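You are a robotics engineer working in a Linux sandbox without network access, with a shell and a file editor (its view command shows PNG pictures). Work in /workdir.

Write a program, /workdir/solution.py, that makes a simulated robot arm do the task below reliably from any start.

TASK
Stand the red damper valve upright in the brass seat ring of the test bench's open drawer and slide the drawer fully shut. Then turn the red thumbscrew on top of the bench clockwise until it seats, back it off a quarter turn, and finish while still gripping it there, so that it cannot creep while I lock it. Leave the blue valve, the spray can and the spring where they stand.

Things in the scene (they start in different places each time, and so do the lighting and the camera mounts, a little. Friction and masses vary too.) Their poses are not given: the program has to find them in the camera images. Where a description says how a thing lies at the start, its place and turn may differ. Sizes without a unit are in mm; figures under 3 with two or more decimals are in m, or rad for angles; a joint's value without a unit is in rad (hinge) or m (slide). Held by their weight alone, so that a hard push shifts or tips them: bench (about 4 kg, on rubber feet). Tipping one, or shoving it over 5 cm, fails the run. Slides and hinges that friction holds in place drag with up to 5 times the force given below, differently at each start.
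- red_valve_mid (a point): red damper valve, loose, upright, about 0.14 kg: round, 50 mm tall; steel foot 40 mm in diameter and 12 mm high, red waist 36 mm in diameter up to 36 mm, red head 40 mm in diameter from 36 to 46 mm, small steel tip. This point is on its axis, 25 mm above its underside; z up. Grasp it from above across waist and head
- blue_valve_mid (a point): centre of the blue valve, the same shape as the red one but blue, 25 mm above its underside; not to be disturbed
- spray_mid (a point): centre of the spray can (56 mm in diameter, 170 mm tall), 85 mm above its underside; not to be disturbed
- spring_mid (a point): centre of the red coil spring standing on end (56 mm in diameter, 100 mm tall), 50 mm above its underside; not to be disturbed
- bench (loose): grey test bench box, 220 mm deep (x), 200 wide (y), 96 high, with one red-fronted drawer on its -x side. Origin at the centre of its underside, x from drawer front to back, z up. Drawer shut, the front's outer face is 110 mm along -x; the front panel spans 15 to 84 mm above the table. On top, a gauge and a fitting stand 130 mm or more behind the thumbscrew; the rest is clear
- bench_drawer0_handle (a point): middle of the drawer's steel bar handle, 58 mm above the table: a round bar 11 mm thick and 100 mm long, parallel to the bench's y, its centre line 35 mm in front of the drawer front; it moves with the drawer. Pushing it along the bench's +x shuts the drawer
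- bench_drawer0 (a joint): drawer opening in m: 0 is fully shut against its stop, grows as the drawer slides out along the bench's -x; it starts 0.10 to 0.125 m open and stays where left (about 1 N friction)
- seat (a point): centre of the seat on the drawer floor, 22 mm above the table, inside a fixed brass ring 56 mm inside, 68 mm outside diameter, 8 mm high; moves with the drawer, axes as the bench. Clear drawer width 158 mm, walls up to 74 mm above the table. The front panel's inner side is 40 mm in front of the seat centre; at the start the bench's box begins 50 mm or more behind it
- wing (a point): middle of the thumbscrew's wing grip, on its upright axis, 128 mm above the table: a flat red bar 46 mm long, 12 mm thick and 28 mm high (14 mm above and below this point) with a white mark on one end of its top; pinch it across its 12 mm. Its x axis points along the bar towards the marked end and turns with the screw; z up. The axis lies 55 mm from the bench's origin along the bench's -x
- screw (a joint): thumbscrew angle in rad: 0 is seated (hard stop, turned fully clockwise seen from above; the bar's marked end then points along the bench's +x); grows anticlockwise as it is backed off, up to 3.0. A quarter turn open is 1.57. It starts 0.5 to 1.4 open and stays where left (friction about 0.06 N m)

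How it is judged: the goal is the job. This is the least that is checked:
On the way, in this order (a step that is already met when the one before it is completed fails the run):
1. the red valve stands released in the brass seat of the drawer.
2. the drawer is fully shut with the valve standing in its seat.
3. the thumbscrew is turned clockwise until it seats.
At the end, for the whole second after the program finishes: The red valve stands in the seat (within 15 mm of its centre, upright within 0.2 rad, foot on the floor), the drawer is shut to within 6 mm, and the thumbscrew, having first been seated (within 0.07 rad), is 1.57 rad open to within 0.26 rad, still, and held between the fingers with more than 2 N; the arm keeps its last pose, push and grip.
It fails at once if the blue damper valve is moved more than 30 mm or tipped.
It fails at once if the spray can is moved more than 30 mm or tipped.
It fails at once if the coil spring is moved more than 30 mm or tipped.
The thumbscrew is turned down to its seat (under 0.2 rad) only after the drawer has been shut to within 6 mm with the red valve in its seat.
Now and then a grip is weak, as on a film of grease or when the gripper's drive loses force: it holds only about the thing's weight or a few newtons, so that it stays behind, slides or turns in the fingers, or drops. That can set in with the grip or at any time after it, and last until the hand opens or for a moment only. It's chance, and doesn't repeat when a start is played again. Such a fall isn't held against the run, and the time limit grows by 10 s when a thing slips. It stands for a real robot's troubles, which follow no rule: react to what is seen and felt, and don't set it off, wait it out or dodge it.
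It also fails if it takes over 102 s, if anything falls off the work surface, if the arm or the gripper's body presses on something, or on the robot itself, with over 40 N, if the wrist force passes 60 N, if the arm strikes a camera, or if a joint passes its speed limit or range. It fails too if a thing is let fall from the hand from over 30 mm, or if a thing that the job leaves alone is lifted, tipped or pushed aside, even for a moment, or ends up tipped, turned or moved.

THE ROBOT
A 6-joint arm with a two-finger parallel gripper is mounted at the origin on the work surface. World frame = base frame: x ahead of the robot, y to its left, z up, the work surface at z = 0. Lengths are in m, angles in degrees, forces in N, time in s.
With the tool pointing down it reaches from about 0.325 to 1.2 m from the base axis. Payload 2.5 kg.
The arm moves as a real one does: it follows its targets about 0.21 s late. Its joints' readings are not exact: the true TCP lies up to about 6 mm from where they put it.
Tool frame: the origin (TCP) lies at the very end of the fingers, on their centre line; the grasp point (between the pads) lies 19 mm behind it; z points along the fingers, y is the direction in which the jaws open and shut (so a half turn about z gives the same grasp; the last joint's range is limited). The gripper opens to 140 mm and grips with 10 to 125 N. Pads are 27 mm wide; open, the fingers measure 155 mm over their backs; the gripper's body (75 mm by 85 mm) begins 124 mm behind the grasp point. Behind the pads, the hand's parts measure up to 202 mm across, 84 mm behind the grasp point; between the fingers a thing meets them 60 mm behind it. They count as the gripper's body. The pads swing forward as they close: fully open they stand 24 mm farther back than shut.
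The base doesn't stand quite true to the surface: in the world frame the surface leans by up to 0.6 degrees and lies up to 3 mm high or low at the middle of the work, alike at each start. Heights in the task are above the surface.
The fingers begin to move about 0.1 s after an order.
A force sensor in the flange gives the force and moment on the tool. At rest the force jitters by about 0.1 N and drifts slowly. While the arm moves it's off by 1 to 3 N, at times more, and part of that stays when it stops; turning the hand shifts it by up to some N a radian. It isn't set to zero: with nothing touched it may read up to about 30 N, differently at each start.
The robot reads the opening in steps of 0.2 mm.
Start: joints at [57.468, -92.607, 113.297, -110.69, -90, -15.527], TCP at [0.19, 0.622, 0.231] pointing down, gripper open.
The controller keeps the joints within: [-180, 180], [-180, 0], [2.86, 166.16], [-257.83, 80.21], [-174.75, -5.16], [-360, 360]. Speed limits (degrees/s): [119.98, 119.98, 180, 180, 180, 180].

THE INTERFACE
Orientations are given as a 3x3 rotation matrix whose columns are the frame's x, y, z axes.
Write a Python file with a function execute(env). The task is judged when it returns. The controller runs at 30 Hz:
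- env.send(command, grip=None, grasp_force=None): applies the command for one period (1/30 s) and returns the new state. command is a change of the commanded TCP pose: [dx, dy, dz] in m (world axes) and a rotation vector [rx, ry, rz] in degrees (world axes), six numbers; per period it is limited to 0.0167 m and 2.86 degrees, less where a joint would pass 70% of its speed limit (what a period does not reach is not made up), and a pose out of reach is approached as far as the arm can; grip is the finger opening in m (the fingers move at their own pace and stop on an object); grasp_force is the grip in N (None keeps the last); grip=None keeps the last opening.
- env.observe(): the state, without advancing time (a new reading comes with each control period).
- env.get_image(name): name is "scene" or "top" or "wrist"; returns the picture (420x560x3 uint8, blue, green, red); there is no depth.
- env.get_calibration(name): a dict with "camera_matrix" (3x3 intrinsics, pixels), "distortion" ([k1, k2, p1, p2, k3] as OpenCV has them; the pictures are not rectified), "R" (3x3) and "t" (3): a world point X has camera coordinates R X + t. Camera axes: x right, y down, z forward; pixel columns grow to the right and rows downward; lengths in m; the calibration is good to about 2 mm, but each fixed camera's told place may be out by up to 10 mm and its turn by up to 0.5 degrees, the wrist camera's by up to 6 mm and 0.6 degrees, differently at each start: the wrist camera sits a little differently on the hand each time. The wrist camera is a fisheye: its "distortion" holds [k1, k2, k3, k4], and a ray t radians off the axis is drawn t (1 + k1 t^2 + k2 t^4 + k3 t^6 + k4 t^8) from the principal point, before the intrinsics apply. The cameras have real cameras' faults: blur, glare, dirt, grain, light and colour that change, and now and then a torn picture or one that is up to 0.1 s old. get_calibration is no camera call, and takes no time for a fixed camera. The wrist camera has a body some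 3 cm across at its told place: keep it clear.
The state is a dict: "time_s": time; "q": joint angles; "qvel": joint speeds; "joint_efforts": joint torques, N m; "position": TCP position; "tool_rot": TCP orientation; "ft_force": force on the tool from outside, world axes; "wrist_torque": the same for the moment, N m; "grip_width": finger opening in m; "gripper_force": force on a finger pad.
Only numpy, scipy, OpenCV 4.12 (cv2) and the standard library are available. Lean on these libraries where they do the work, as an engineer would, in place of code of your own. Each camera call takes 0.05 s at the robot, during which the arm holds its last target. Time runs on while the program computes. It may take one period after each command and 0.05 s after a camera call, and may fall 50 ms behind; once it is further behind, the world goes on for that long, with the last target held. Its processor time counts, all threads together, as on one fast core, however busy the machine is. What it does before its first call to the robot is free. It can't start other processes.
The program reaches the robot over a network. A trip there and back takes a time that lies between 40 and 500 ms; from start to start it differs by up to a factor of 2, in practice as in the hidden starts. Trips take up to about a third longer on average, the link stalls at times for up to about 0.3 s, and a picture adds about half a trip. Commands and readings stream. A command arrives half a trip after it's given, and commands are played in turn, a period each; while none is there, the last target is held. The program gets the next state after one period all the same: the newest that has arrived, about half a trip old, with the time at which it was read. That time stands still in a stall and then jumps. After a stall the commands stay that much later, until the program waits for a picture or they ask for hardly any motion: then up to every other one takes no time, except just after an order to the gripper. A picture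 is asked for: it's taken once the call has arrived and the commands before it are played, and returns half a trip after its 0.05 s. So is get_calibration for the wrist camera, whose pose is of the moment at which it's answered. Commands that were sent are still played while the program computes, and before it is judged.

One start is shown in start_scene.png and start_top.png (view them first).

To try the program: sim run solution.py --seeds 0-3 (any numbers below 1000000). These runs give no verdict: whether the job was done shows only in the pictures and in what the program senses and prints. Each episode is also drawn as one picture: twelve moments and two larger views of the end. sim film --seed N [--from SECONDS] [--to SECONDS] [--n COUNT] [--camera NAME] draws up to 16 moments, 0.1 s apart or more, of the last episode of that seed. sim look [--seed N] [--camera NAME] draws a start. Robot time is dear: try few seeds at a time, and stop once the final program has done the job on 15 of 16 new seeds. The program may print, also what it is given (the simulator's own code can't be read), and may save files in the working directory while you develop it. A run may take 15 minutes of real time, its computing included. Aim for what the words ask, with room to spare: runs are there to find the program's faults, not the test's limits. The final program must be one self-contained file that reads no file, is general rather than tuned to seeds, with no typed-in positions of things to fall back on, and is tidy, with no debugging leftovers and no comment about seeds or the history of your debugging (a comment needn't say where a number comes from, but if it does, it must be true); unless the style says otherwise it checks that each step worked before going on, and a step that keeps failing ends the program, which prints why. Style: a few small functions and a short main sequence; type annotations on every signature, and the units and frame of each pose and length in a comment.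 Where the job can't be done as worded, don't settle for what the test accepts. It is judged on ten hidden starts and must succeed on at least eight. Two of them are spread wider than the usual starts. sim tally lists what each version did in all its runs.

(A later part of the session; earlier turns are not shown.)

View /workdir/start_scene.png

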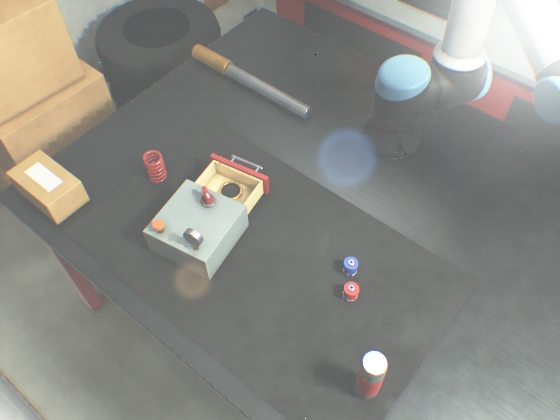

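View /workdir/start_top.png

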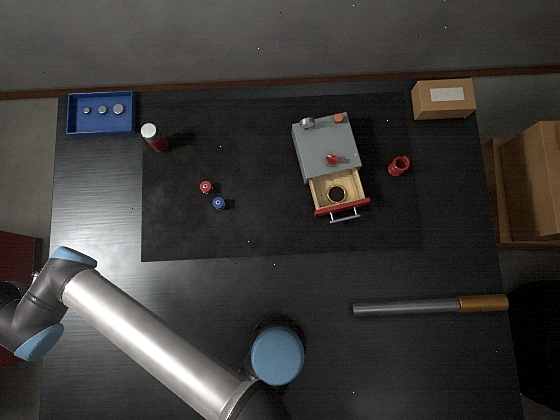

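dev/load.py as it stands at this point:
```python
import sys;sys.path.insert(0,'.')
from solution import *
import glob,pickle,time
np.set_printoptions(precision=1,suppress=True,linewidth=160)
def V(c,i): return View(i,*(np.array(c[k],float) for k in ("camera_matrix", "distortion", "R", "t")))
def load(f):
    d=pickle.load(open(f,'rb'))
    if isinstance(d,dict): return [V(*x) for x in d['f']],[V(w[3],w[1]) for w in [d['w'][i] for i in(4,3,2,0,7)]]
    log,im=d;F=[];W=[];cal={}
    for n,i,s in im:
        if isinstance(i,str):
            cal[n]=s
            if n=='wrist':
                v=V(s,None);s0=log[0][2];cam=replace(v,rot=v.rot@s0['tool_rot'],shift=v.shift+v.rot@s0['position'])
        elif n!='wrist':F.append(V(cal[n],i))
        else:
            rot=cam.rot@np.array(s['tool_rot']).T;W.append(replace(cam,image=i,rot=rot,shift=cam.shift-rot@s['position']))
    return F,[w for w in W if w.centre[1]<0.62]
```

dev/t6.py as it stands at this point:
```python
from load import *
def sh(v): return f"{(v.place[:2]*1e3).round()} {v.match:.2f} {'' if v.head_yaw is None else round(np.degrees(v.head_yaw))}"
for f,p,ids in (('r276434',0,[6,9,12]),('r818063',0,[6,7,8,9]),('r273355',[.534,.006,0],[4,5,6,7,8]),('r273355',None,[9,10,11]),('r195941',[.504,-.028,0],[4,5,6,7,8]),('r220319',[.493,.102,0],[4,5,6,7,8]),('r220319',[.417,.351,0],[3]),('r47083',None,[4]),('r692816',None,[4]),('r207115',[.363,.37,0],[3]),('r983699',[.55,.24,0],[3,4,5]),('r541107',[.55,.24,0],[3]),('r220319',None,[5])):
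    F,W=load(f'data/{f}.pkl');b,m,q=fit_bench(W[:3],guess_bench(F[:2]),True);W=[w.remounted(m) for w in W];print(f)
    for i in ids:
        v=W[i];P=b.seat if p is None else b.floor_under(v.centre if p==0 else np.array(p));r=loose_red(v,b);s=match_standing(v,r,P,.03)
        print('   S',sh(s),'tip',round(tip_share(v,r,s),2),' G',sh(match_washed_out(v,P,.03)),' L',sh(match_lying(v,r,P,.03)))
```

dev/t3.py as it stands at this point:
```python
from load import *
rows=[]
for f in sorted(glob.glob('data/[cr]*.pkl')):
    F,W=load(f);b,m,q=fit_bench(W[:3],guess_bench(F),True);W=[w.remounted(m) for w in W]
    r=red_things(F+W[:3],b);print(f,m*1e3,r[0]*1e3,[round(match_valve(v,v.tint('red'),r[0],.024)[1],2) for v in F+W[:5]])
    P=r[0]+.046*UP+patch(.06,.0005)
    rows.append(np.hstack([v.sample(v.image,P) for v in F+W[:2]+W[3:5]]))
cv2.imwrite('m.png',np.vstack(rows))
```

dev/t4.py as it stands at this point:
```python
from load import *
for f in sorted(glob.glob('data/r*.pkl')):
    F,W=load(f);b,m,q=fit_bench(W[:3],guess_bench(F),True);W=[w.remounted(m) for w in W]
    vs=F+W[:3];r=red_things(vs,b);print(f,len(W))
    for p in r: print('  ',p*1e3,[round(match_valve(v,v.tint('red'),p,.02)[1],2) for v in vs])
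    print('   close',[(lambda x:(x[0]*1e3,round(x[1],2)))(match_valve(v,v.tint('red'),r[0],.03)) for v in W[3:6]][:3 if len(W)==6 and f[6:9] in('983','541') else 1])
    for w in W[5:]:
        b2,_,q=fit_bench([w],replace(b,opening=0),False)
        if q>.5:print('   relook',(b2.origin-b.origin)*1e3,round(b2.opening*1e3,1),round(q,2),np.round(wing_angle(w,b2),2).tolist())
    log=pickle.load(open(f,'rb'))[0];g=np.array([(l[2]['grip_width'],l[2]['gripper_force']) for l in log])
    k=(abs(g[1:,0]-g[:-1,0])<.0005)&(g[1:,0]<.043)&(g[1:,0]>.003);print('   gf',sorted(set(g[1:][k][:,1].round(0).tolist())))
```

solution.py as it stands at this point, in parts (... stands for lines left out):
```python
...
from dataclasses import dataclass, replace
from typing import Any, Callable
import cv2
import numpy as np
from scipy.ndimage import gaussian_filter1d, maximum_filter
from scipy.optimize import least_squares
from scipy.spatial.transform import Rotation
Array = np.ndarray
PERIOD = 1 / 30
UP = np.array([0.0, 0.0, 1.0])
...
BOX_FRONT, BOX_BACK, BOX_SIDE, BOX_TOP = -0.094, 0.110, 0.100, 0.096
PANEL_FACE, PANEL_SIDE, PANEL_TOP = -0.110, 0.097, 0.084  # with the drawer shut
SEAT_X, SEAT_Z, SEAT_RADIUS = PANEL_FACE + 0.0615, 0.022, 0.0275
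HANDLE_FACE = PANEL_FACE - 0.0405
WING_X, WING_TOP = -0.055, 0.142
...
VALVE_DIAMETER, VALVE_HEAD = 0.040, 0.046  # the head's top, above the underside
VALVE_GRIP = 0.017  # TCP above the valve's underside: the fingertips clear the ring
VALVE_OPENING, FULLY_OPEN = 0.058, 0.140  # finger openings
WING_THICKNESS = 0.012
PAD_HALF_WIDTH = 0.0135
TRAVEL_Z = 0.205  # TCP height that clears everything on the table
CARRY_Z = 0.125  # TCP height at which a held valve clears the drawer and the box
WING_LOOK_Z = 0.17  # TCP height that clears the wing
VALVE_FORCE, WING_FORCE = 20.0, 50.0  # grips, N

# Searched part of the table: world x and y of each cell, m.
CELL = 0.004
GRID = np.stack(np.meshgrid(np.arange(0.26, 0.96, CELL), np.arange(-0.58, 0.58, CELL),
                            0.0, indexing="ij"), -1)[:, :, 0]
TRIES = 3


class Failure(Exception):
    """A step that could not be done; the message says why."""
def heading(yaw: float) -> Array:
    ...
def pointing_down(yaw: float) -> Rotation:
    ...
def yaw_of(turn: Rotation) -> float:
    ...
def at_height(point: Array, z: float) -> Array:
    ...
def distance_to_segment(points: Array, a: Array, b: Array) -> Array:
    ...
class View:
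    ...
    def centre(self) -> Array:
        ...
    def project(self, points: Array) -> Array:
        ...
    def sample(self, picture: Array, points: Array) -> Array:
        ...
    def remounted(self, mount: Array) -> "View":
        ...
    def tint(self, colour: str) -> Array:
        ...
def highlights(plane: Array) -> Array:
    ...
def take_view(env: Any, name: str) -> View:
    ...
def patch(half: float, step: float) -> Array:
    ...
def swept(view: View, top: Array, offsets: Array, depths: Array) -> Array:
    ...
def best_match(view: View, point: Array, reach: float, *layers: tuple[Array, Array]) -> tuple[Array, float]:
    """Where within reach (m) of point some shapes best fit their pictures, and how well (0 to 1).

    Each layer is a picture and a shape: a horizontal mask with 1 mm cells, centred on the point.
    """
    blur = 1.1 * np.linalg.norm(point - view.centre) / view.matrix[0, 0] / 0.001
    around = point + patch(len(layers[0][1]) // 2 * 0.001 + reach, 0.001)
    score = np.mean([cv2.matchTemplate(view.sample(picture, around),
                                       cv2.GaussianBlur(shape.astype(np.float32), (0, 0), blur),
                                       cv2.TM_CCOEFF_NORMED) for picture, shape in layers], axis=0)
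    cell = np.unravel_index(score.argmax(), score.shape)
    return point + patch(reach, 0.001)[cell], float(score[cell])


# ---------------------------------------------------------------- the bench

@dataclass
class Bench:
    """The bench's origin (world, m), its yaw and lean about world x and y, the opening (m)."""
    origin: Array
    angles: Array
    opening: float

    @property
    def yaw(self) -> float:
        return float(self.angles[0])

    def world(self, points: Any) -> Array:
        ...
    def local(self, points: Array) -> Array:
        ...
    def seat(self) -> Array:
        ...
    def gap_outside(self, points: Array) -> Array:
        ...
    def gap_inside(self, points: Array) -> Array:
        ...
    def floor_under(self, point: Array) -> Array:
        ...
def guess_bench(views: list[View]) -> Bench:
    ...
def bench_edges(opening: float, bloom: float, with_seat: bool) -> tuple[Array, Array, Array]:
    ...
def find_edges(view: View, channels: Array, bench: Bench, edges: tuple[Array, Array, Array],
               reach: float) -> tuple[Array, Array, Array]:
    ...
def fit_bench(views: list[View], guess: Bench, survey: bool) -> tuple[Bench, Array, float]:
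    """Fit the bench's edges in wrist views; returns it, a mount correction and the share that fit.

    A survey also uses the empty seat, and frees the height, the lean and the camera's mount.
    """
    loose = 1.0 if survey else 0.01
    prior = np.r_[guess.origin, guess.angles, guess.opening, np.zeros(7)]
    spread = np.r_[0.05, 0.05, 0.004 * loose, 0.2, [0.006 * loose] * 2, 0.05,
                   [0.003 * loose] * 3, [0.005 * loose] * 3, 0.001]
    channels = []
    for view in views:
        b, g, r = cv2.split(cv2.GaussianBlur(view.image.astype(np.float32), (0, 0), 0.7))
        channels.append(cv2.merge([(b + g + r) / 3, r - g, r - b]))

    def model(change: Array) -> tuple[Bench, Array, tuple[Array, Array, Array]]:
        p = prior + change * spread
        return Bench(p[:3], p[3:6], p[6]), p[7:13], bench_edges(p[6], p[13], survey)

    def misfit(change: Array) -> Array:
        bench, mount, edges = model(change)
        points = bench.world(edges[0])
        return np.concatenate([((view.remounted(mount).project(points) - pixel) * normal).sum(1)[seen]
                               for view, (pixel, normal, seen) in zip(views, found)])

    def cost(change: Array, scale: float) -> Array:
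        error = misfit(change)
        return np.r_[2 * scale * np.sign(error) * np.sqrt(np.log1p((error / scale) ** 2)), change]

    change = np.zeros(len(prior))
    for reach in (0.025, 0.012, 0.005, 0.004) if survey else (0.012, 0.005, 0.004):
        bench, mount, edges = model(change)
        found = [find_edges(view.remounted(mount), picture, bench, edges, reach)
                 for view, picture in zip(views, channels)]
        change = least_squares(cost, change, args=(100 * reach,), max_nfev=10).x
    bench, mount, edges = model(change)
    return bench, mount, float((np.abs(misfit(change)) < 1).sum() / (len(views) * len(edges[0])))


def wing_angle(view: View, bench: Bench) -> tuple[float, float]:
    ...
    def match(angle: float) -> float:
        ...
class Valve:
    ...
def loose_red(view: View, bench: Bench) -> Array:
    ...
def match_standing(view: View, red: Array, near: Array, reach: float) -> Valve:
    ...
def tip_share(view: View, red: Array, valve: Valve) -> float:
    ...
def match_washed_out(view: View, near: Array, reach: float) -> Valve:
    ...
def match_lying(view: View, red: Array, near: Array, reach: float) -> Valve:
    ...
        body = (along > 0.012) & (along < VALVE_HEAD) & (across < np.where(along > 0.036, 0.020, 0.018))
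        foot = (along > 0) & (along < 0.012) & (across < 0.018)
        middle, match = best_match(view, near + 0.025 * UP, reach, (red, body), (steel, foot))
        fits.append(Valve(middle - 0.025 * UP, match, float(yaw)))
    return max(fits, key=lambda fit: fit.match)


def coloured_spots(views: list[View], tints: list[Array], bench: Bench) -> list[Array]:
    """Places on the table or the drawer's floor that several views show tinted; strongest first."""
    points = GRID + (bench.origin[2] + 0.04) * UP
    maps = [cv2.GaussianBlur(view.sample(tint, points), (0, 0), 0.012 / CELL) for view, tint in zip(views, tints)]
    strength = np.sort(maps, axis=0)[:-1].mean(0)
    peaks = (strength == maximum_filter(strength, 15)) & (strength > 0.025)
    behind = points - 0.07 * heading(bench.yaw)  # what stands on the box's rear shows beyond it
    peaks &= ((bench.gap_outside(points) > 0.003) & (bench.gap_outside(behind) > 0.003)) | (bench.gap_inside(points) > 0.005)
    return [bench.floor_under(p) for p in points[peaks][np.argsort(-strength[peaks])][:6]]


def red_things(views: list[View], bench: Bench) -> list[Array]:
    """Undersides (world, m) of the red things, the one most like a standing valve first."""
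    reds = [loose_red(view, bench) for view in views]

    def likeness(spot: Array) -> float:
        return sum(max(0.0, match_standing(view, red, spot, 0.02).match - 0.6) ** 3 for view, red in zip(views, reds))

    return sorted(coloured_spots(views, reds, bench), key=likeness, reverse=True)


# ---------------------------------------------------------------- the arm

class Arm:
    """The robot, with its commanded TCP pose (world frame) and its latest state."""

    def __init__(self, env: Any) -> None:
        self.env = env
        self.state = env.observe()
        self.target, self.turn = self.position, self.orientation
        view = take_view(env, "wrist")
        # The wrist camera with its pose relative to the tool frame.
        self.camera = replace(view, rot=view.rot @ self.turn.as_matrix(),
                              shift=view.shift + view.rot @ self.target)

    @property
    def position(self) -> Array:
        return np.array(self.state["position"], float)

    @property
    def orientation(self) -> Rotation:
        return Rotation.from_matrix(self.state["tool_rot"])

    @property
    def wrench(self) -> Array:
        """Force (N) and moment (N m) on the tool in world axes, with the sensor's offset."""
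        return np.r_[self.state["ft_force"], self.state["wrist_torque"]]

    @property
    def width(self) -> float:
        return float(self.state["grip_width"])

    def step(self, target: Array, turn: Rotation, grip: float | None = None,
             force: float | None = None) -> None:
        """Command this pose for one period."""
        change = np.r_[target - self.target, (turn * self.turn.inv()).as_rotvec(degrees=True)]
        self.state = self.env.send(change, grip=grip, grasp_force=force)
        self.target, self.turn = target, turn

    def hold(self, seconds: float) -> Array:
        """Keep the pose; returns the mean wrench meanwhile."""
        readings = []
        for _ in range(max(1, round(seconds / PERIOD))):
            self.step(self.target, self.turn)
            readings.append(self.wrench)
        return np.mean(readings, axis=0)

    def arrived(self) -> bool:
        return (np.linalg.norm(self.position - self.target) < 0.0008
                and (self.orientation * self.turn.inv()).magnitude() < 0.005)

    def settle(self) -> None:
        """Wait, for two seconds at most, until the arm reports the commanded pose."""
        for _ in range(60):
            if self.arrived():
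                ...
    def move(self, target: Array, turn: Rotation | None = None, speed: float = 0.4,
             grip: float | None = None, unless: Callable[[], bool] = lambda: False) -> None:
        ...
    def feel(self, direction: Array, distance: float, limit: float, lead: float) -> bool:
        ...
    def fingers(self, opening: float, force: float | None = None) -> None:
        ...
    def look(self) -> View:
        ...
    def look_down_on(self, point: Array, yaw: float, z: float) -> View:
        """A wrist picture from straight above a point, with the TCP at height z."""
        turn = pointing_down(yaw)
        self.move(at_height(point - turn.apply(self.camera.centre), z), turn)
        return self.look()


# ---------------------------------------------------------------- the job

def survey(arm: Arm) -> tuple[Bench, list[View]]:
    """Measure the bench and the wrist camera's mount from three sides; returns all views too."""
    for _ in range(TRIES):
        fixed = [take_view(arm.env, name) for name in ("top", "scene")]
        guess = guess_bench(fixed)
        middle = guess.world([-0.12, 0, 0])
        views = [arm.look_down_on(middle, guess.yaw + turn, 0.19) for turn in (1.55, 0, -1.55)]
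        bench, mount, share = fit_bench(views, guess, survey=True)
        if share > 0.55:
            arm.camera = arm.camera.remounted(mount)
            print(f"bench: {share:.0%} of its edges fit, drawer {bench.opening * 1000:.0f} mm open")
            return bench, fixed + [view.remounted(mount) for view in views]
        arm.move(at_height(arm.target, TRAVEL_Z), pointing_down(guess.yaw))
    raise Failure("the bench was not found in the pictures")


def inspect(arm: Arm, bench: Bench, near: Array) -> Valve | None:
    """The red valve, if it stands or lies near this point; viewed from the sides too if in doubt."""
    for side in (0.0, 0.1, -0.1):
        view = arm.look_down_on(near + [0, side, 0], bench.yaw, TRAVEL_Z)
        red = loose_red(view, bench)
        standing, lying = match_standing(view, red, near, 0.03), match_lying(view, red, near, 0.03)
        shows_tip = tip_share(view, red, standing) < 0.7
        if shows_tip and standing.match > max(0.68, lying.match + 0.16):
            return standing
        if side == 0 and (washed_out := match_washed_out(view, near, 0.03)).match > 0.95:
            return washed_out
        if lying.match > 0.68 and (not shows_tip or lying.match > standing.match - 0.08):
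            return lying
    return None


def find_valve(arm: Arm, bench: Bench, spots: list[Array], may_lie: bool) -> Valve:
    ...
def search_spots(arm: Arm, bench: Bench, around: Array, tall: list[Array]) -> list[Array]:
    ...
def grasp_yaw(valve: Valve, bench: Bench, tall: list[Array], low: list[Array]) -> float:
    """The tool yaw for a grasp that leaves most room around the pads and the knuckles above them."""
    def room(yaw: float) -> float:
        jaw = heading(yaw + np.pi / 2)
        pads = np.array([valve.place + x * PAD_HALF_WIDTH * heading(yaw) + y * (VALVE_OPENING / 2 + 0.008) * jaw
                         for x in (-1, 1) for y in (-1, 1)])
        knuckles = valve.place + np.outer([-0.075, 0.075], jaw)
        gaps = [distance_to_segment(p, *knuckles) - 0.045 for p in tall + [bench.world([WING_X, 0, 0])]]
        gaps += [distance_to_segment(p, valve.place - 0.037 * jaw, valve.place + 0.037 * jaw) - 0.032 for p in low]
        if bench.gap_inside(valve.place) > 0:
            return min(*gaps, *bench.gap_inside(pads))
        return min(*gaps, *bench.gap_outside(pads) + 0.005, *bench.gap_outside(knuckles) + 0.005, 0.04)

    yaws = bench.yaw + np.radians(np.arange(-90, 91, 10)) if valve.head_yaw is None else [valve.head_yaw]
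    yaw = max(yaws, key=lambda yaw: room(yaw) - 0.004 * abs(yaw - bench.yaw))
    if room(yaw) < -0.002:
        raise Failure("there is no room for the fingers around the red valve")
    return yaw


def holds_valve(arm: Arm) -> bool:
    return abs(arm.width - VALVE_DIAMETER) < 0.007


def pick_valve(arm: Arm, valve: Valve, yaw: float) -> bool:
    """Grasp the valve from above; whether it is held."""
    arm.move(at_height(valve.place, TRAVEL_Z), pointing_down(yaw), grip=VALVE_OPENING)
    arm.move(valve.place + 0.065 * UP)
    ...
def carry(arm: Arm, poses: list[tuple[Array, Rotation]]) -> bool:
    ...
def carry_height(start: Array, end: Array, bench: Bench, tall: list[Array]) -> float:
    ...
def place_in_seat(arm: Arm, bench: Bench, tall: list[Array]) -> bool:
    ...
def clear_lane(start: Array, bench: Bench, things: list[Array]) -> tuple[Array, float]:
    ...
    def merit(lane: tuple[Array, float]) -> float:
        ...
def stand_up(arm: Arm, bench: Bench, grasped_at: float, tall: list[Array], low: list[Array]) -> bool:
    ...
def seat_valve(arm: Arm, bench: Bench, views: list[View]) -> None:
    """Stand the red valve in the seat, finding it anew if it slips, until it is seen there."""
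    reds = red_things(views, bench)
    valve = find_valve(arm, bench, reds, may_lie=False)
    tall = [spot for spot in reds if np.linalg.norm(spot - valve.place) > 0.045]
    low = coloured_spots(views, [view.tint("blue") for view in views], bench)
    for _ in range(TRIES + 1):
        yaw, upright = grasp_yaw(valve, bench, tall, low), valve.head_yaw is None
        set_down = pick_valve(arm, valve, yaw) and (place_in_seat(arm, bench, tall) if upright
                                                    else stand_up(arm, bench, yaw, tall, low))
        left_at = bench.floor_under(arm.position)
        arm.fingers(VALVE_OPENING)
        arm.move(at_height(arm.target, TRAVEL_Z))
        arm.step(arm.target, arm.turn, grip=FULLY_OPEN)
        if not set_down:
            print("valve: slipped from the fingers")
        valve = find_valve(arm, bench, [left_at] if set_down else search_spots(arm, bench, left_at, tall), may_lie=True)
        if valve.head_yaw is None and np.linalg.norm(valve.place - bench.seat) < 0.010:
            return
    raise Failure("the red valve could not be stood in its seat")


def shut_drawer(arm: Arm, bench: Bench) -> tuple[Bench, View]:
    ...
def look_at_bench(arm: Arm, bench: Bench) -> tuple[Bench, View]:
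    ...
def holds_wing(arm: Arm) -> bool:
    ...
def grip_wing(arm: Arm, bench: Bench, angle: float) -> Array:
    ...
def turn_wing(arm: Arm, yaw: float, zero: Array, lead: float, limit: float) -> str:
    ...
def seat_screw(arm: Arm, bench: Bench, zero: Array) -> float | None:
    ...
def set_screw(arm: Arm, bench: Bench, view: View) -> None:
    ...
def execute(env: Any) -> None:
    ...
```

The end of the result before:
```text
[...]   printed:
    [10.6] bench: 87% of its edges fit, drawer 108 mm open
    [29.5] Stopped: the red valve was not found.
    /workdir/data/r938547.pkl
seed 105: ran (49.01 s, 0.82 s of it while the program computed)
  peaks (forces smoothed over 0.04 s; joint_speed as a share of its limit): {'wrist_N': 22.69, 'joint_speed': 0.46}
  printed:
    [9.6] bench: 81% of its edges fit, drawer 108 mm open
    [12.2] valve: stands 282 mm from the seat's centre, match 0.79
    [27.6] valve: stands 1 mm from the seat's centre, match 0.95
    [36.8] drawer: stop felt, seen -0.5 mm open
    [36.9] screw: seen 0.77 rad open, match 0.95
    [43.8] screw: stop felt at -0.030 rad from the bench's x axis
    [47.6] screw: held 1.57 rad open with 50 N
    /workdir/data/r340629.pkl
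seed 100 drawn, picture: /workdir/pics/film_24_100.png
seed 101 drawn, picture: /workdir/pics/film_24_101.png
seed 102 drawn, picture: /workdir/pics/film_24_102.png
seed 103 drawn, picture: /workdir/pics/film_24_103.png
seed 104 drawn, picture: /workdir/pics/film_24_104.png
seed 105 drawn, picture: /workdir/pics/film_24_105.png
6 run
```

```bash
cd /workdir; cat > dev/t7.py <<'E'
from load import *
rows=[]
def sh(v): return f"{(v.place[:2]*1e3).round()} {v.match:.2f} {'' if v.head_yaw is None else round(np.degrees(v.head_yaw))}"
for f in ('r146377','r288313','r938547','r340629'):
    F,W=load(f'data/{f}.pkl');b,m,q=fit_bench(W[:3],guess_bench(F[:2]),True);W=[w.remounted(m) for w in W];print(f,b.origin,b.yaw)
    vs=F+W[:3];r=red_things(vs,b)
    for p in r: print('  ',p*1e3,[round(match_standing(v,loose_red(v,b),p,.02).match,2) for v in vs])
    for v in W[3:6]:
        P=r[0];red=loose_red(v,b);s=match_standing(v,red,P,.03)
        print('   S',sh(s),'tip',round(tip_share(v,red,s),2),' G',sh(match_washed_out(v,P,.03)),' L',sh(match_lying(v,red,P,.03)))
    rows.append(np.hstack([F[0].image,W[3].image,cv2.resize(W[3].sample(W[3].image,r[0]+.046*UP+patch(.06,.0004)),(420,420))]))
cv2.imwrite('m.png',np.vstack(rows))
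E
python3 dev/t7.py
```

View /workdir/m.png

```text
r146377 [ 0.7  0.  -0. ] -0.23291794504558913
   [ 955.9 -311.7   -3.5] [0.15, 0.73, -0.14, -0.17, -0.16]
   [ 955.9 -359.7   -3.8] [0.47, 0.73, -0.16, 0.02, -0.08]
   [ 519.9 -415.7   -3.3] [0.48, 0.54, 0.0, 0.51, 0.52]
   [955.9 104.2  -0.9] [0.17, 0.27, 0.07, 0.11, 0.43]
   [ 955.9 -255.7   -3.2] [0.47, 0.4, -0.24, -0.19, -0.2]
   [955.9 -15.7  -1.7] [0.22, 0.22, 0.14, 0.12, 0.15]
   S [ 975. -304.] 0.58  tip 1.22  G [ 926. -282.] 0.59   L [ 962. -304.] 0.39 10
   S [ 976. -326.] 0.62  tip 0.95  G [ 926. -312.] 0.60   L [ 960. -318.] 0.41 0
   S [ 974. -321.] 0.59  tip 1.03  G [ 926. -299.] 0.58   L [ 962. -342.] 0.39 0
r288313 [ 0.7  0.  -0. ] -0.10045958429931134
   [955.8 308.3  -3.8] [0.48, 0.07, -0.04, -0.27, 0.85]
   [675.8 388.3  -1.9] [0.77, 0.72, 0.66, 0.57, 0.15]
   [ 955.8 -319.7   -8.1] [0.38, 0.71, -0.12, -0.22, -0.07]
   [ 559.8 -351.7   -6.5] [0.46, 0.54, 0.23, 0.54, 0.6]
   [ 955.8 -407.7   -8.7] [0.38, 0.59, 0.27, -0.17, 0.31]
   [955.8 132.3  -5. ] [0.46, 0.4, -0.2, -0.19, 0.27]
   S [973. 329.] 0.43  tip 0.78  G [926. 320.] 0.64   L [961. 317.] 0.34 0
   S [970. 325.] 0.45  tip 0.94  G [926. 322.] 0.51   L [960. 332.] 0.36 0
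   S [960. 313.] 0.37  tip 0.01  G [926. 283.] 0.52   L [954. 305.] 0.40 0
r938547 [ 0.7 -0.1  0. ] -0.1860338228681203
   [671.9 380.2   2.9] [0.8, 0.68, 0.58, 0.63, -0.11]
   [ 519.8 -455.8   -0.8] [0.65, 0.59, 0.43, 0.57, 0.53]
   [ 955.8 -307.8   -1.7] [-0.06, 0.62, 0.56, 0.4, 0.42]
   [955.9 172.2   0.8] [-0.04, 0.36, 0.32, 0.36, 0.52]
   [955.8 -19.8  -0.2] [0.0, 0.32, 0.03, 0.16, 0.36]
   [955.8 -87.8  -0.6] [-0.02, 0.34, 0.05, 0.04, 0.06]
   S [702. 410.] -0.02  tip 0.41  G [661. 397.] 0.51   L [702. 410.] 0.29 50
   S [672. 386.] 0.65  tip 0.85  G [673. 402.] 0.64   L [674. 381.] 0.53 80
   S [673. 369.] 0.69  tip 0.78  G [680. 397.] 0.59   L [676. 375.] 0.63 -80
r340629 [0.7 0.  0. ] 0.013640639954389955
   [471.8 280.    2. ] [0.67, 0.96, 0.66, 0.64, 0.65]
   [667.8 400.    1. ] [0.79, 0.66, 0.67, 0.69, -0.17]
   [ 579.8 -376.     1.3] [0.63, 0.56, 0.0, 0.59, 0.53]
   S [467. 298.] 0.79  tip 0.04  G [467. 299.] 0.99   L [468. 287.] 0.60 -80
   S [442. 250.] 0.00  tip 0.0  G [473. 310.] 0.84   L [465. 308.] 0.39 -100
   S [442. 285.] 0.46  tip 0.08  G [482. 307.] 0.80   L [442. 286.] 0.40 -70
```

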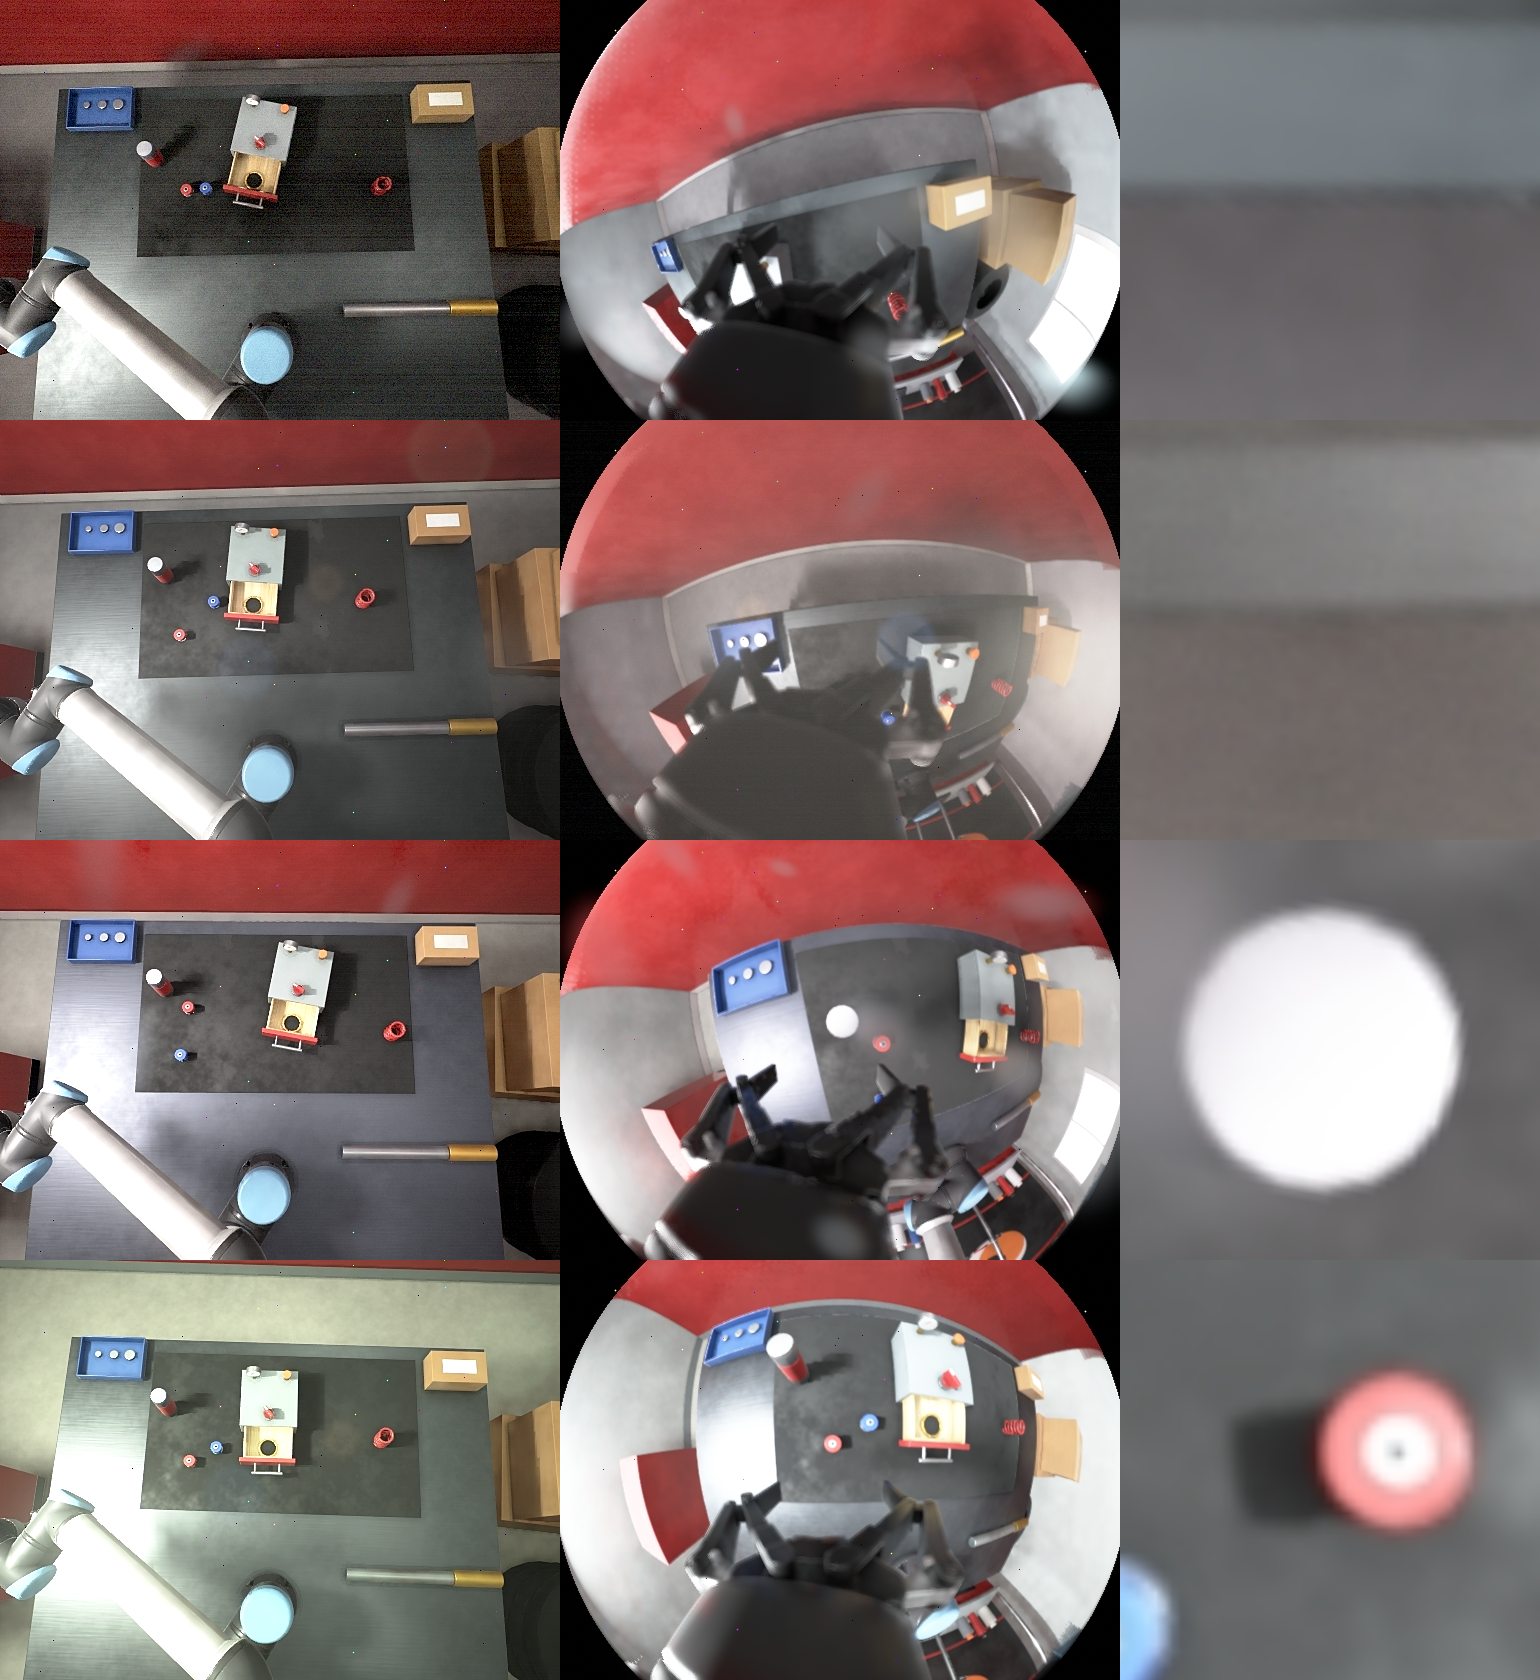

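```bash
cd /workdir; python3 - <<'E'
s=open('/workdir/solution.py').read()
a=s.index("def coloured_spots");b=s.index("def red_things")
s=s[:a]+'''def coloured_spots(views: list[View], tints: list[Array], bench: Bench) -> list[Array]:
    """Places on the table or the drawer's floor where two viewpoints show a compact tinted spot.

    The first two views count as a viewpoint each, and the others together as a third.
    """
    points = GRID + (bench.origin[2] + 0.04) * UP
    maps = [view.sample(tint, points) for view, tint in zip(views, tints)]
    maps = [cv2.GaussianBlur(m, (0, 0), 0.012 / CELL) - cv2.GaussianBlur(m, (0, 0), 0.04 / CELL) for m in maps]
    strength = np.median([maps[0], maps[1], np.max(maps[2:], axis=0)], axis=0)
    behind = points - 0.07 * heading(bench.yaw)  # what stands on the box's rear shows beyond it
    floor = (np.minimum(bench.gap_outside(points), bench.gap_outside(behind)) > 0.003) | (bench.gap_inside(points) > 0.005)
    peaks = (strength == maximum_filter(strength, 17)) & (strength > 0.02) & floor
    return [bench.floor_under(p) for p in points[peaks][np.argsort(-strength[peaks])][:8]]


'''+s[b:]
s=s.replace("np.arange(0.26, 0.96, CELL)","np.arange(0.26, 0.88, CELL)").replace("match_standing(view, red, spot, 0.02)","match_standing(view, red, spot, 0.027)")
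open('/workdir/solution.py','w').write(s)
E
cat > dev/t8.py <<'E'
from load import *
import solution
seen=set()
for f in sorted(glob.glob('data/[cr]*.pkl')):
    F,W=load(f);g=guess_bench(F[:2]);b,m,q=fit_bench(W[:3],g,True);W=[w.remounted(m) for w in W]
    k=tuple(g.origin.round(3))
    if k in seen: continue
    seen.add(k);vs=F[:2]+W[:3];r=red_things(vs,b);low=coloured_spots(vs,[v.tint('blue') for v in vs],b)
    R=[loose_red(v,b) for v in vs]
    lk=[round(1000*sum(max(0,match_standing(v,t,p,.027).match-.6)**3 for v,t in zip(vs,R))) for p in r]
    y=grasp_yaw(Valve(r[0],1),b,r[1:],low)
    print(f[5:-4],'guess err',((g.seat-b.seat)[:2]*1e3).round(),round(np.degrees(g.yaw-b.yaw)),'red',[((p[:2]*1e3).round().tolist(),l) for p,l in zip(r,lk)],'blue',[(p[:2]*1e3).round().tolist() for p in low],'yaw',round(np.degrees(y)),carry_height(r[0],b.seat,b,r[1:]))
E
python3 dev/t8.py
```

```text
c38149 guess err [  5. -17.] 0 red [([428.0, 352.0], 123), ([712.0, 360.0], 6), ([536.0, -360.0], 0), ([468.0, -128.0], 0)] blue [[548.0, 152.0], [820.0, 532.0], [876.0, 504.0], [768.0, 568.0]] yaw -3 0.125
c53358 guess err [-11. -12.] 0 red [([636.0, 144.0], 105), ([640.0, 392.0], 10), ([532.0, -432.0], 0)] blue [[520.0, 324.0], [784.0, 504.0], [876.0, 500.0], [772.0, 576.0], [832.0, 572.0]] yaw -72 0.125
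c63373 guess err [ -3. -19.] 0 red [([588.0, 276.0], 164), ([716.0, 372.0], 8), ([508.0, -468.0], 5), ([512.0, -424.0], 0)] blue [[508.0, 288.0], [784.0, 492.0], [780.0, 576.0]] yaw -6 0.125
r146377 guess err [ -5. -17.] 1 red [([536.0, 284.0], 125), ([648.0, 392.0], 5), ([532.0, -408.0], 0)] blue [[540.0, 208.0], [784.0, 492.0], [876.0, 484.0]] yaw -73 0.125
r195941 guess err [ 0. -6.] 0 red [([512.0, 104.0], 188), ([692.0, 436.0], 12), ([496.0, -380.0], 7), ([464.0, -192.0], 3)] blue [[480.0, 268.0], [788.0, 500.0]] yaw -62 0.125
r201499 guess err [-4.  1.] 2 red [([492.0, 124.0], 188), ([712.0, 404.0], 8), ([520.0, -352.0], 0)] blue [[524.0, 280.0], [820.0, 512.0], [824.0, 576.0]] yaw 13 0.125
r207115 guess err [  1. -20.] 1 red [([376.0, 368.0], 152), ([708.0, 348.0], 11), ([532.0, -468.0], 2), ([472.0, -272.0], 1)] blue [[472.0, 180.0], [812.0, 496.0], [876.0, 488.0]] yaw 2 0.125
r220319 guess err [  5. -20.] -3 red [([428.0, 348.0], 156), ([712.0, 360.0], 5), ([876.0, 140.0], 0), ([536.0, -356.0], 0), ([468.0, -132.0], 0)] blue [[544.0, 156.0], [876.0, 496.0], [768.0, 568.0]] yaw -3 0.125
r273355 guess err [-11. -10.] -1 red [([556.0, 244.0], 99), ([664.0, 376.0], 8), ([524.0, -472.0], 2)] blue [[568.0, 336.0], [792.0, 496.0]] yaw -54 0.125
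r288313 guess err [ -1. -15.] 0 red [([460.0, 316.0], 122), ([680.0, 380.0], 7), ([528.0, 156.0], 0), ([564.0, -348.0], 0)] blue [[580.0, 204.0], [800.0, 536.0], [872.0, 508.0]] yaw -6 0.205
r320347 guess err [ -4. -24.] 0 red [([588.0, 272.0], 144), ([716.0, 376.0], 8), ([496.0, -480.0], 6), ([516.0, -420.0], 1)] blue [[508.0, 288.0]] yaw -6 0.125
r340629 guess err [ 3. 13.] -1 red [([476.0, 280.0], 84), ([672.0, 396.0], 10), ([568.0, -436.0], 8), ([580.0, -368.0], 0)] blue [[524.0, 188.0], [788.0, 532.0], [868.0, 508.0]] yaw 1 0.125
r676999 guess err [  4. -20.] 0 red [([528.0, 424.0], 128), ([700.0, 368.0], 7), ([520.0, -380.0], 1), ([472.0, -228.0], 0)] blue [[540.0, 188.0], [800.0, 504.0], [876.0, 496.0]] yaw 3 0.125
r692816 guess err [-10.  -8.] -2 red [([504.0, 324.0], 88), ([696.0, 388.0], 8), ([576.0, -396.0], 0)] blue [[392.0, 220.0], [792.0, 512.0], [876.0, 496.0]] yaw -7 0.125
r818003 guess err [1. 7.] -1 red [([508.0, 156.0], 158), ([636.0, 344.0], 25), ([580.0, -420.0], 1), ([556.0, -252.0], 0)] blue [[472.0, 332.0], [788.0, 512.0], [784.0, 576.0], [832.0, 556.0]] yaw 10 0.125
r938547 guess err [ -8. -16.] 2 red [([592.0, 276.0], 92), ([664.0, 376.0], 8), ([520.0, -444.0], 0)] blue [[440.0, 296.0], [788.0, 504.0], [876.0, 496.0]] yaw 9 0.125
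```

```bash
cd /workdir; python3 - <<'E'
s=open('/workdir/solution.py').read()
s=s.replace("for reach in (0.025, 0.012, 0.005, 0.004) if survey","for reach in (0.04, 0.022, 0.012, 0.005, 0.004) if survey")
s=s.replace("tall = [spot for spot in reds if np.linalg.norm(spot - valve.place) > 0.045]","tall = [p for p in reds if np.linalg.norm(p - valve.place) > 0.045 and bench.gap_outside(p) > 0.035]")
a=s.index("def survey");b=s.index("def inspect")
s=s[:a]+'''def survey(arm: Arm) -> tuple[Bench, list[View]]:
    """Measure the bench and the wrist camera's mount from three sides; returns all views too."""
    fixed, views = [take_view(arm.env, name) for name in ("top", "scene")], []
    for turns in ((1.55, 0, -1.55), (-1.4, 0, 1.4)):
        guess = guess_bench(fixed + views)
        views = [arm.look_down_on(guess.world([-0.12, 0, 0]), guess.yaw + turn, 0.19) for turn in turns]
        bench, mount, share = fit_bench(views, guess, survey=True)
        print(f"bench: {share:.0%} of its edges fit, drawer {bench.opening * 1000:.0f} mm open")
        if share > 0.6:
            arm.camera = arm.camera.remounted(mount)
            return bench, fixed + [view.remounted(mount) for view in views]
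    raise Failure("the bench was not found in the pictures")


'''+s[b:]
s=s.replace('''        turn = pointing_down(yaw)
        self.move(at_height(point - turn.apply(self.camera.centre), z), turn)
''','''        turn = pointing_down(yaw)
        place = at_height(point - turn.apply(self.camera.centre), 0.0)
        self.move(at_height(place * max(1.0, NEAREST_REACH / np.linalg.norm(place)), z), turn)
''').replace("VALVE_FORCE, WING_FORCE =","NEAREST_REACH = 0.345  # TCP distance from the base's axis\nVALVE_FORCE, WING_FORCE =")
s=s.replace('''    @property
    def position(self) -> Array:
''','''    @property
    def position(self) -> Array:
        """Reported TCP position, world, m."""
''').replace('''    def orientation(self) -> Rotation:
''','''    def orientation(self) -> Rotation:
        """Reported tool orientation in the world."""
''').replace('''    def width(self) -> float:
''','''    def width(self) -> float:
        """Finger opening, m."""
''').replace('''    def arrived(self) -> bool:
''','''    def arrived(self) -> bool:
        """Whether the arm reports the commanded pose, to within 0.8 mm and 0.005 rad."""
''').replace('''def holds_valve(arm: Arm) -> bool:
''','''def holds_valve(arm: Arm) -> bool:
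    """Whether the fingers have stopped at the valve's width."""
''').replace('''    def yaw(self) -> float:
''','''    def yaw(self) -> float:
        """Direction of the bench's x axis about world z."""
''').replace('''"""Command this pose for one period."""''','''"""Command this TCP pose (world, m), finger opening (m) and grip (N) for one period."""''')
s=s.replace('''"""The tool yaw for a grasp that leaves most room around the pads and the knuckles above them."""''','''"""The tool yaw for a grasp that leaves most room around the pads and the knuckles above them.

    Tall things (can, spring) and low ones (blue valve) are given by their undersides, world, m.
    """''')
open('/workdir/solution.py','w').write(s)
E
cat > dev/t9.py <<'E'
from load import *
rng=np.random.default_rng(0);seen=set()
for f in sorted(glob.glob('data/r*.pkl')):
    F,W=load(f);g=guess_bench(F[:2]);b,m,q=fit_bench(W[:3],g,True)
    k=tuple(g.origin.round(3))
    if k in seen: continue
    seen.add(k);out=[]
    for i in range(6):
        a=rng.uniform(0,7);g2=Bench(at_height(b.origin+.032*heading(a),0),np.array([b.yaw+rng.uniform(-.06,.06),0,0]),.112)
        b2,_,q2=fit_bench(W[:3],g2,True);out.append((round(float(np.linalg.norm(b2.seat-b.seat)*1e3),1),round(q2,2)))
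    print(f,round(q,2),out)
E
python3 dev/t9.py; awk 'length>120' solution.py; sed -n 385,530p solution.py
```

```text
data/r146377.pkl 0.86 [(0.1, 0.85), (0.0, 0.86), (0.1, 0.85), (0.1, 0.86), (0.1, 0.86), (0.1, 0.85)]
data/r195941.pkl 0.87 [(0.1, 0.86), (0.1, 0.86), (0.1, 0.86), (0.0, 0.86), (0.1, 0.87), (0.1, 0.86)]
data/r201499.pkl 0.87 [(0.3, 0.87), (0.3, 0.87), (0.2, 0.87), (0.3, 0.87), (0.2, 0.87), (0.3, 0.87)]
data/r207115.pkl 0.88 [(0.1, 0.88), (0.0, 0.88), (0.1, 0.88), (0.1, 0.88), (0.1, 0.88), (0.0, 0.88)]
data/r220319.pkl 0.87 [(0.1, 0.88), (0.1, 0.87), (0.1, 0.87), (0.1, 0.87), (0.1, 0.88), (0.0, 0.87)]
data/r273355.pkl 0.73 [(0.1, 0.73), (0.2, 0.73), (0.1, 0.73), (0.2, 0.74), (0.1, 0.74), (0.0, 0.73)]
data/r288313.pkl 0.88 [(0.0, 0.88), (0.0, 0.89), (0.0, 0.89), (0.0, 0.88), (0.1, 0.88), (0.1, 0.88)]
data/r320347.pkl 0.89 [(0.1, 0.89), (0.2, 0.89), (0.1, 0.89), (0.1, 0.89), (0.1, 0.89), (0.2, 0.89)]
data/r340629.pkl 0.82 [(0.1, 0.81), (0.1, 0.82), (0.1, 0.81), (0.1, 0.81), (0.1, 0.81), (0.1, 0.81)]
data/r676999.pkl 0.89 [(0.0, 0.88), (0.0, 0.89), (0.0, 0.88), (0.1, 0.88), (0.1, 0.89), (0.1, 0.89)]
data/r692816.pkl 0.85 [(0.0, 0.86), (0.1, 0.86), (0.2, 0.87), (0.0, 0.86), (0.1, 0.86), (0.1, 0.87)]
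data/r818003.pkl 0.86 [(0.0, 0.86), (0.2, 0.87), (0.1, 0.86), (0.1, 0.86), (0.1, 0.86), (0.1, 0.86)]
data/r938547.pkl 0.88 [(0.1, 0.88), (0.0, 0.87), (0.0, 0.87), (0.1, 0.87), (0.1, 0.87), (0.0, 0.87)]
    floor = (np.minimum(bench.gap_outside(points), bench.gap_outside(behind)) > 0.003) | (bench.gap_inside(points) > 0.005)

    def likeness(spot: Array) -> float:
        return sum(max(0.0, match_standing(view, red, spot, 0.027).match - 0.6) ** 3 for view, red in zip(views, reds))

    return sorted(coloured_spots(views, reds, bench), key=likeness, reverse=True)


# ---------------------------------------------------------------- the arm

class Arm:
    """The robot, with its commanded TCP pose (world frame) and its latest state."""

    def __init__(self, env: Any) -> None:
        self.env = env
        self.state = env.observe()
        self.target, self.turn = self.position, self.orientation
        view = take_view(env, "wrist")
        # The wrist camera with its pose relative to the tool frame.
        self.camera = replace(view, rot=view.rot @ self.turn.as_matrix(),
                              shift=view.shift + view.rot @ self.target)

    @property
    def position(self) -> Array:
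        """Reported TCP position, world, m."""
        return np.array(self.state["position"], float)

    @property
    def orientation(self) -> Rotation:
        """Reported tool orientation in the world."""
        return Rotation.from_matrix(self.state["tool_rot"])

    @property
    def wrench(self) -> Array:
        """Force (N) and moment (N m) on the tool in world axes, with the sensor's offset."""
        return np.r_[self.state["ft_force"], self.state["wrist_torque"]]

    @property
    def width(self) -> float:
        """Finger opening, m."""
        return float(self.state["grip_width"])

    def step(self, target: Array, turn: Rotation, grip: float | None = None,
             force: float | None = None) -> None:
        """Command this TCP pose (world, m), finger opening (m) and grip (N) for one period."""
        change = np.r_[target - self.target, (turn * self.turn.inv()).as_rotvec(degrees=True)]
        self.state = self.env.send(change, grip=grip, grasp_force=force)
        self.target, self.turn = target, turn

    def hold(self, seconds: float) -> Array:
        """Keep the pose; returns the mean wrench meanwhile."""
        readings = []
        for _ in range(max(1, round(seconds / PERIOD))):
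            self.step(self.target, self.turn)
            readings.append(self.wrench)
        return np.mean(readings, axis=0)

    def arrived(self) -> bool:
        """Whether the arm reports the commanded pose, to within 0.8 mm and 0.005 rad."""
        return (np.linalg.norm(self.position - self.target) < 0.0008
                and (self.orientation * self.turn.inv()).magnitude() < 0.005)

    def settle(self) -> None:
        """Wait, for two seconds at most, until the arm reports the commanded pose."""
        for _ in range(60):
            if self.arrived():
                return
            self.hold(PERIOD)

    def move(self, target: Array, turn: Rotation | None = None, speed: float = 0.4,
             grip: float | None = None, unless: Callable[[], bool] = lambda: False) -> None:
        """Go straight to a pose at up to speed (m/s), with a finger opening (m), unless told to stop."""
        start, first = self.target, self.turn
        swing = ((first if turn is None else turn) * first.inv()).as_rotvec()
        seconds = np.pi / 2 * max(np.linalg.norm(target - start) / speed, np.linalg.norm(swing) / 1.4, 0.25)
        count = int(np.ceil(seconds / PERIOD))
        for i in range(1, count + 1):
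            if unless():
                return
            share = (1 - np.cos(np.pi * i / count)) / 2
            self.step(start + share * (target - start), Rotation.from_rotvec(share * swing) * first,
                      grip if i == 1 else None)

    def feel(self, direction: Array, distance: float, limit: float, lead: float) -> bool:
        """Advance from rest until the resistance has grown by limit (N); False if it never does.

        The command keeps within lead (m) of the reported position, so that the link's delay
        cannot drive the hand far into what it meets.
        """
        zero, start, travelled = self.hold(0.2), self.target, 0.0
        slack = (self.target - self.position) @ direction
        for _ in range(450):
            if (zero - self.wrench)[:3] @ direction > limit:
                return True
            behind = (self.target - self.position) @ direction - slack
            if travelled >= distance and behind < 0.0005:
                break
            travelled = min(distance, travelled + np.clip(lead - behind, 0, lead / 7))
            self.step(start + travelled * direction, self.turn)
        return False

    def fingers(self, opening: float, force: float | None = None) -> None:
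        """Order a finger opening (m) and wait until the fingers have reached it or stopped."""
        first = last = self.width
        self.step(self.target, self.turn, opening, force)
        since = self.state["time_s"]
        for _ in range(75):
            self.hold(PERIOD)
            if abs(self.width - last) > 0.0005 or abs(self.width - first) < 0.002:
                last, since = self.width, self.state["time_s"]
            if abs(self.width - opening) < 0.001 or self.state["time_s"] - since > 0.25:
                return

    def look(self) -> View:
        """A wrist picture with the arm at rest."""
        self.hold(0.4)
        for _ in range(TRIES):
            image = self.env.get_image("wrist")
            self.state = self.env.observe()
            if self.arrived():
                break
            self.settle()
        rot = self.camera.rot @ self.orientation.as_matrix().T
        return replace(self.camera, image=image, rot=rot, shift=self.camera.shift - rot @ self.position)

    def look_down_on(self, point: Array, yaw: float, z: float) -> View:
        """A wrist picture from straight above a point, with the TCP at height z."""
        turn = pointing_down(yaw)
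        place = at_height(point - turn.apply(self.camera.centre), 0.0)
        self.move(at_height(place * max(1.0, NEAREST_REACH / np.linalg.norm(place)), z), turn)
        return self.look()


# ---------------------------------------------------------------- the job

def survey(arm: Arm) -> tuple[Bench, list[View]]:
    """Measure the bench and the wrist camera's mount from three sides; returns all views too."""
    fixed, views = [take_view(arm.env, name) for name in ("top", "scene")], []
    for turns in ((1.55, 0, -1.55), (-1.4, 0, 1.4)):
        guess = guess_bench(fixed + views)
        views = [arm.look_down_on(guess.world([-0.12, 0, 0]), guess.yaw + turn, 0.19) for turn in turns]
        bench, mount, share = fit_bench(views, guess, survey=True)
        print(f"bench: {share:.0%} of its edges fit, drawer {bench.opening * 1000:.0f} mm open")
        if share > 0.6:
            arm.camera = arm.camera.remounted(mount)
            return bench, fixed + [view.remounted(mount) for view in views]
    raise Failure("the bench was not found in the pictures")
```

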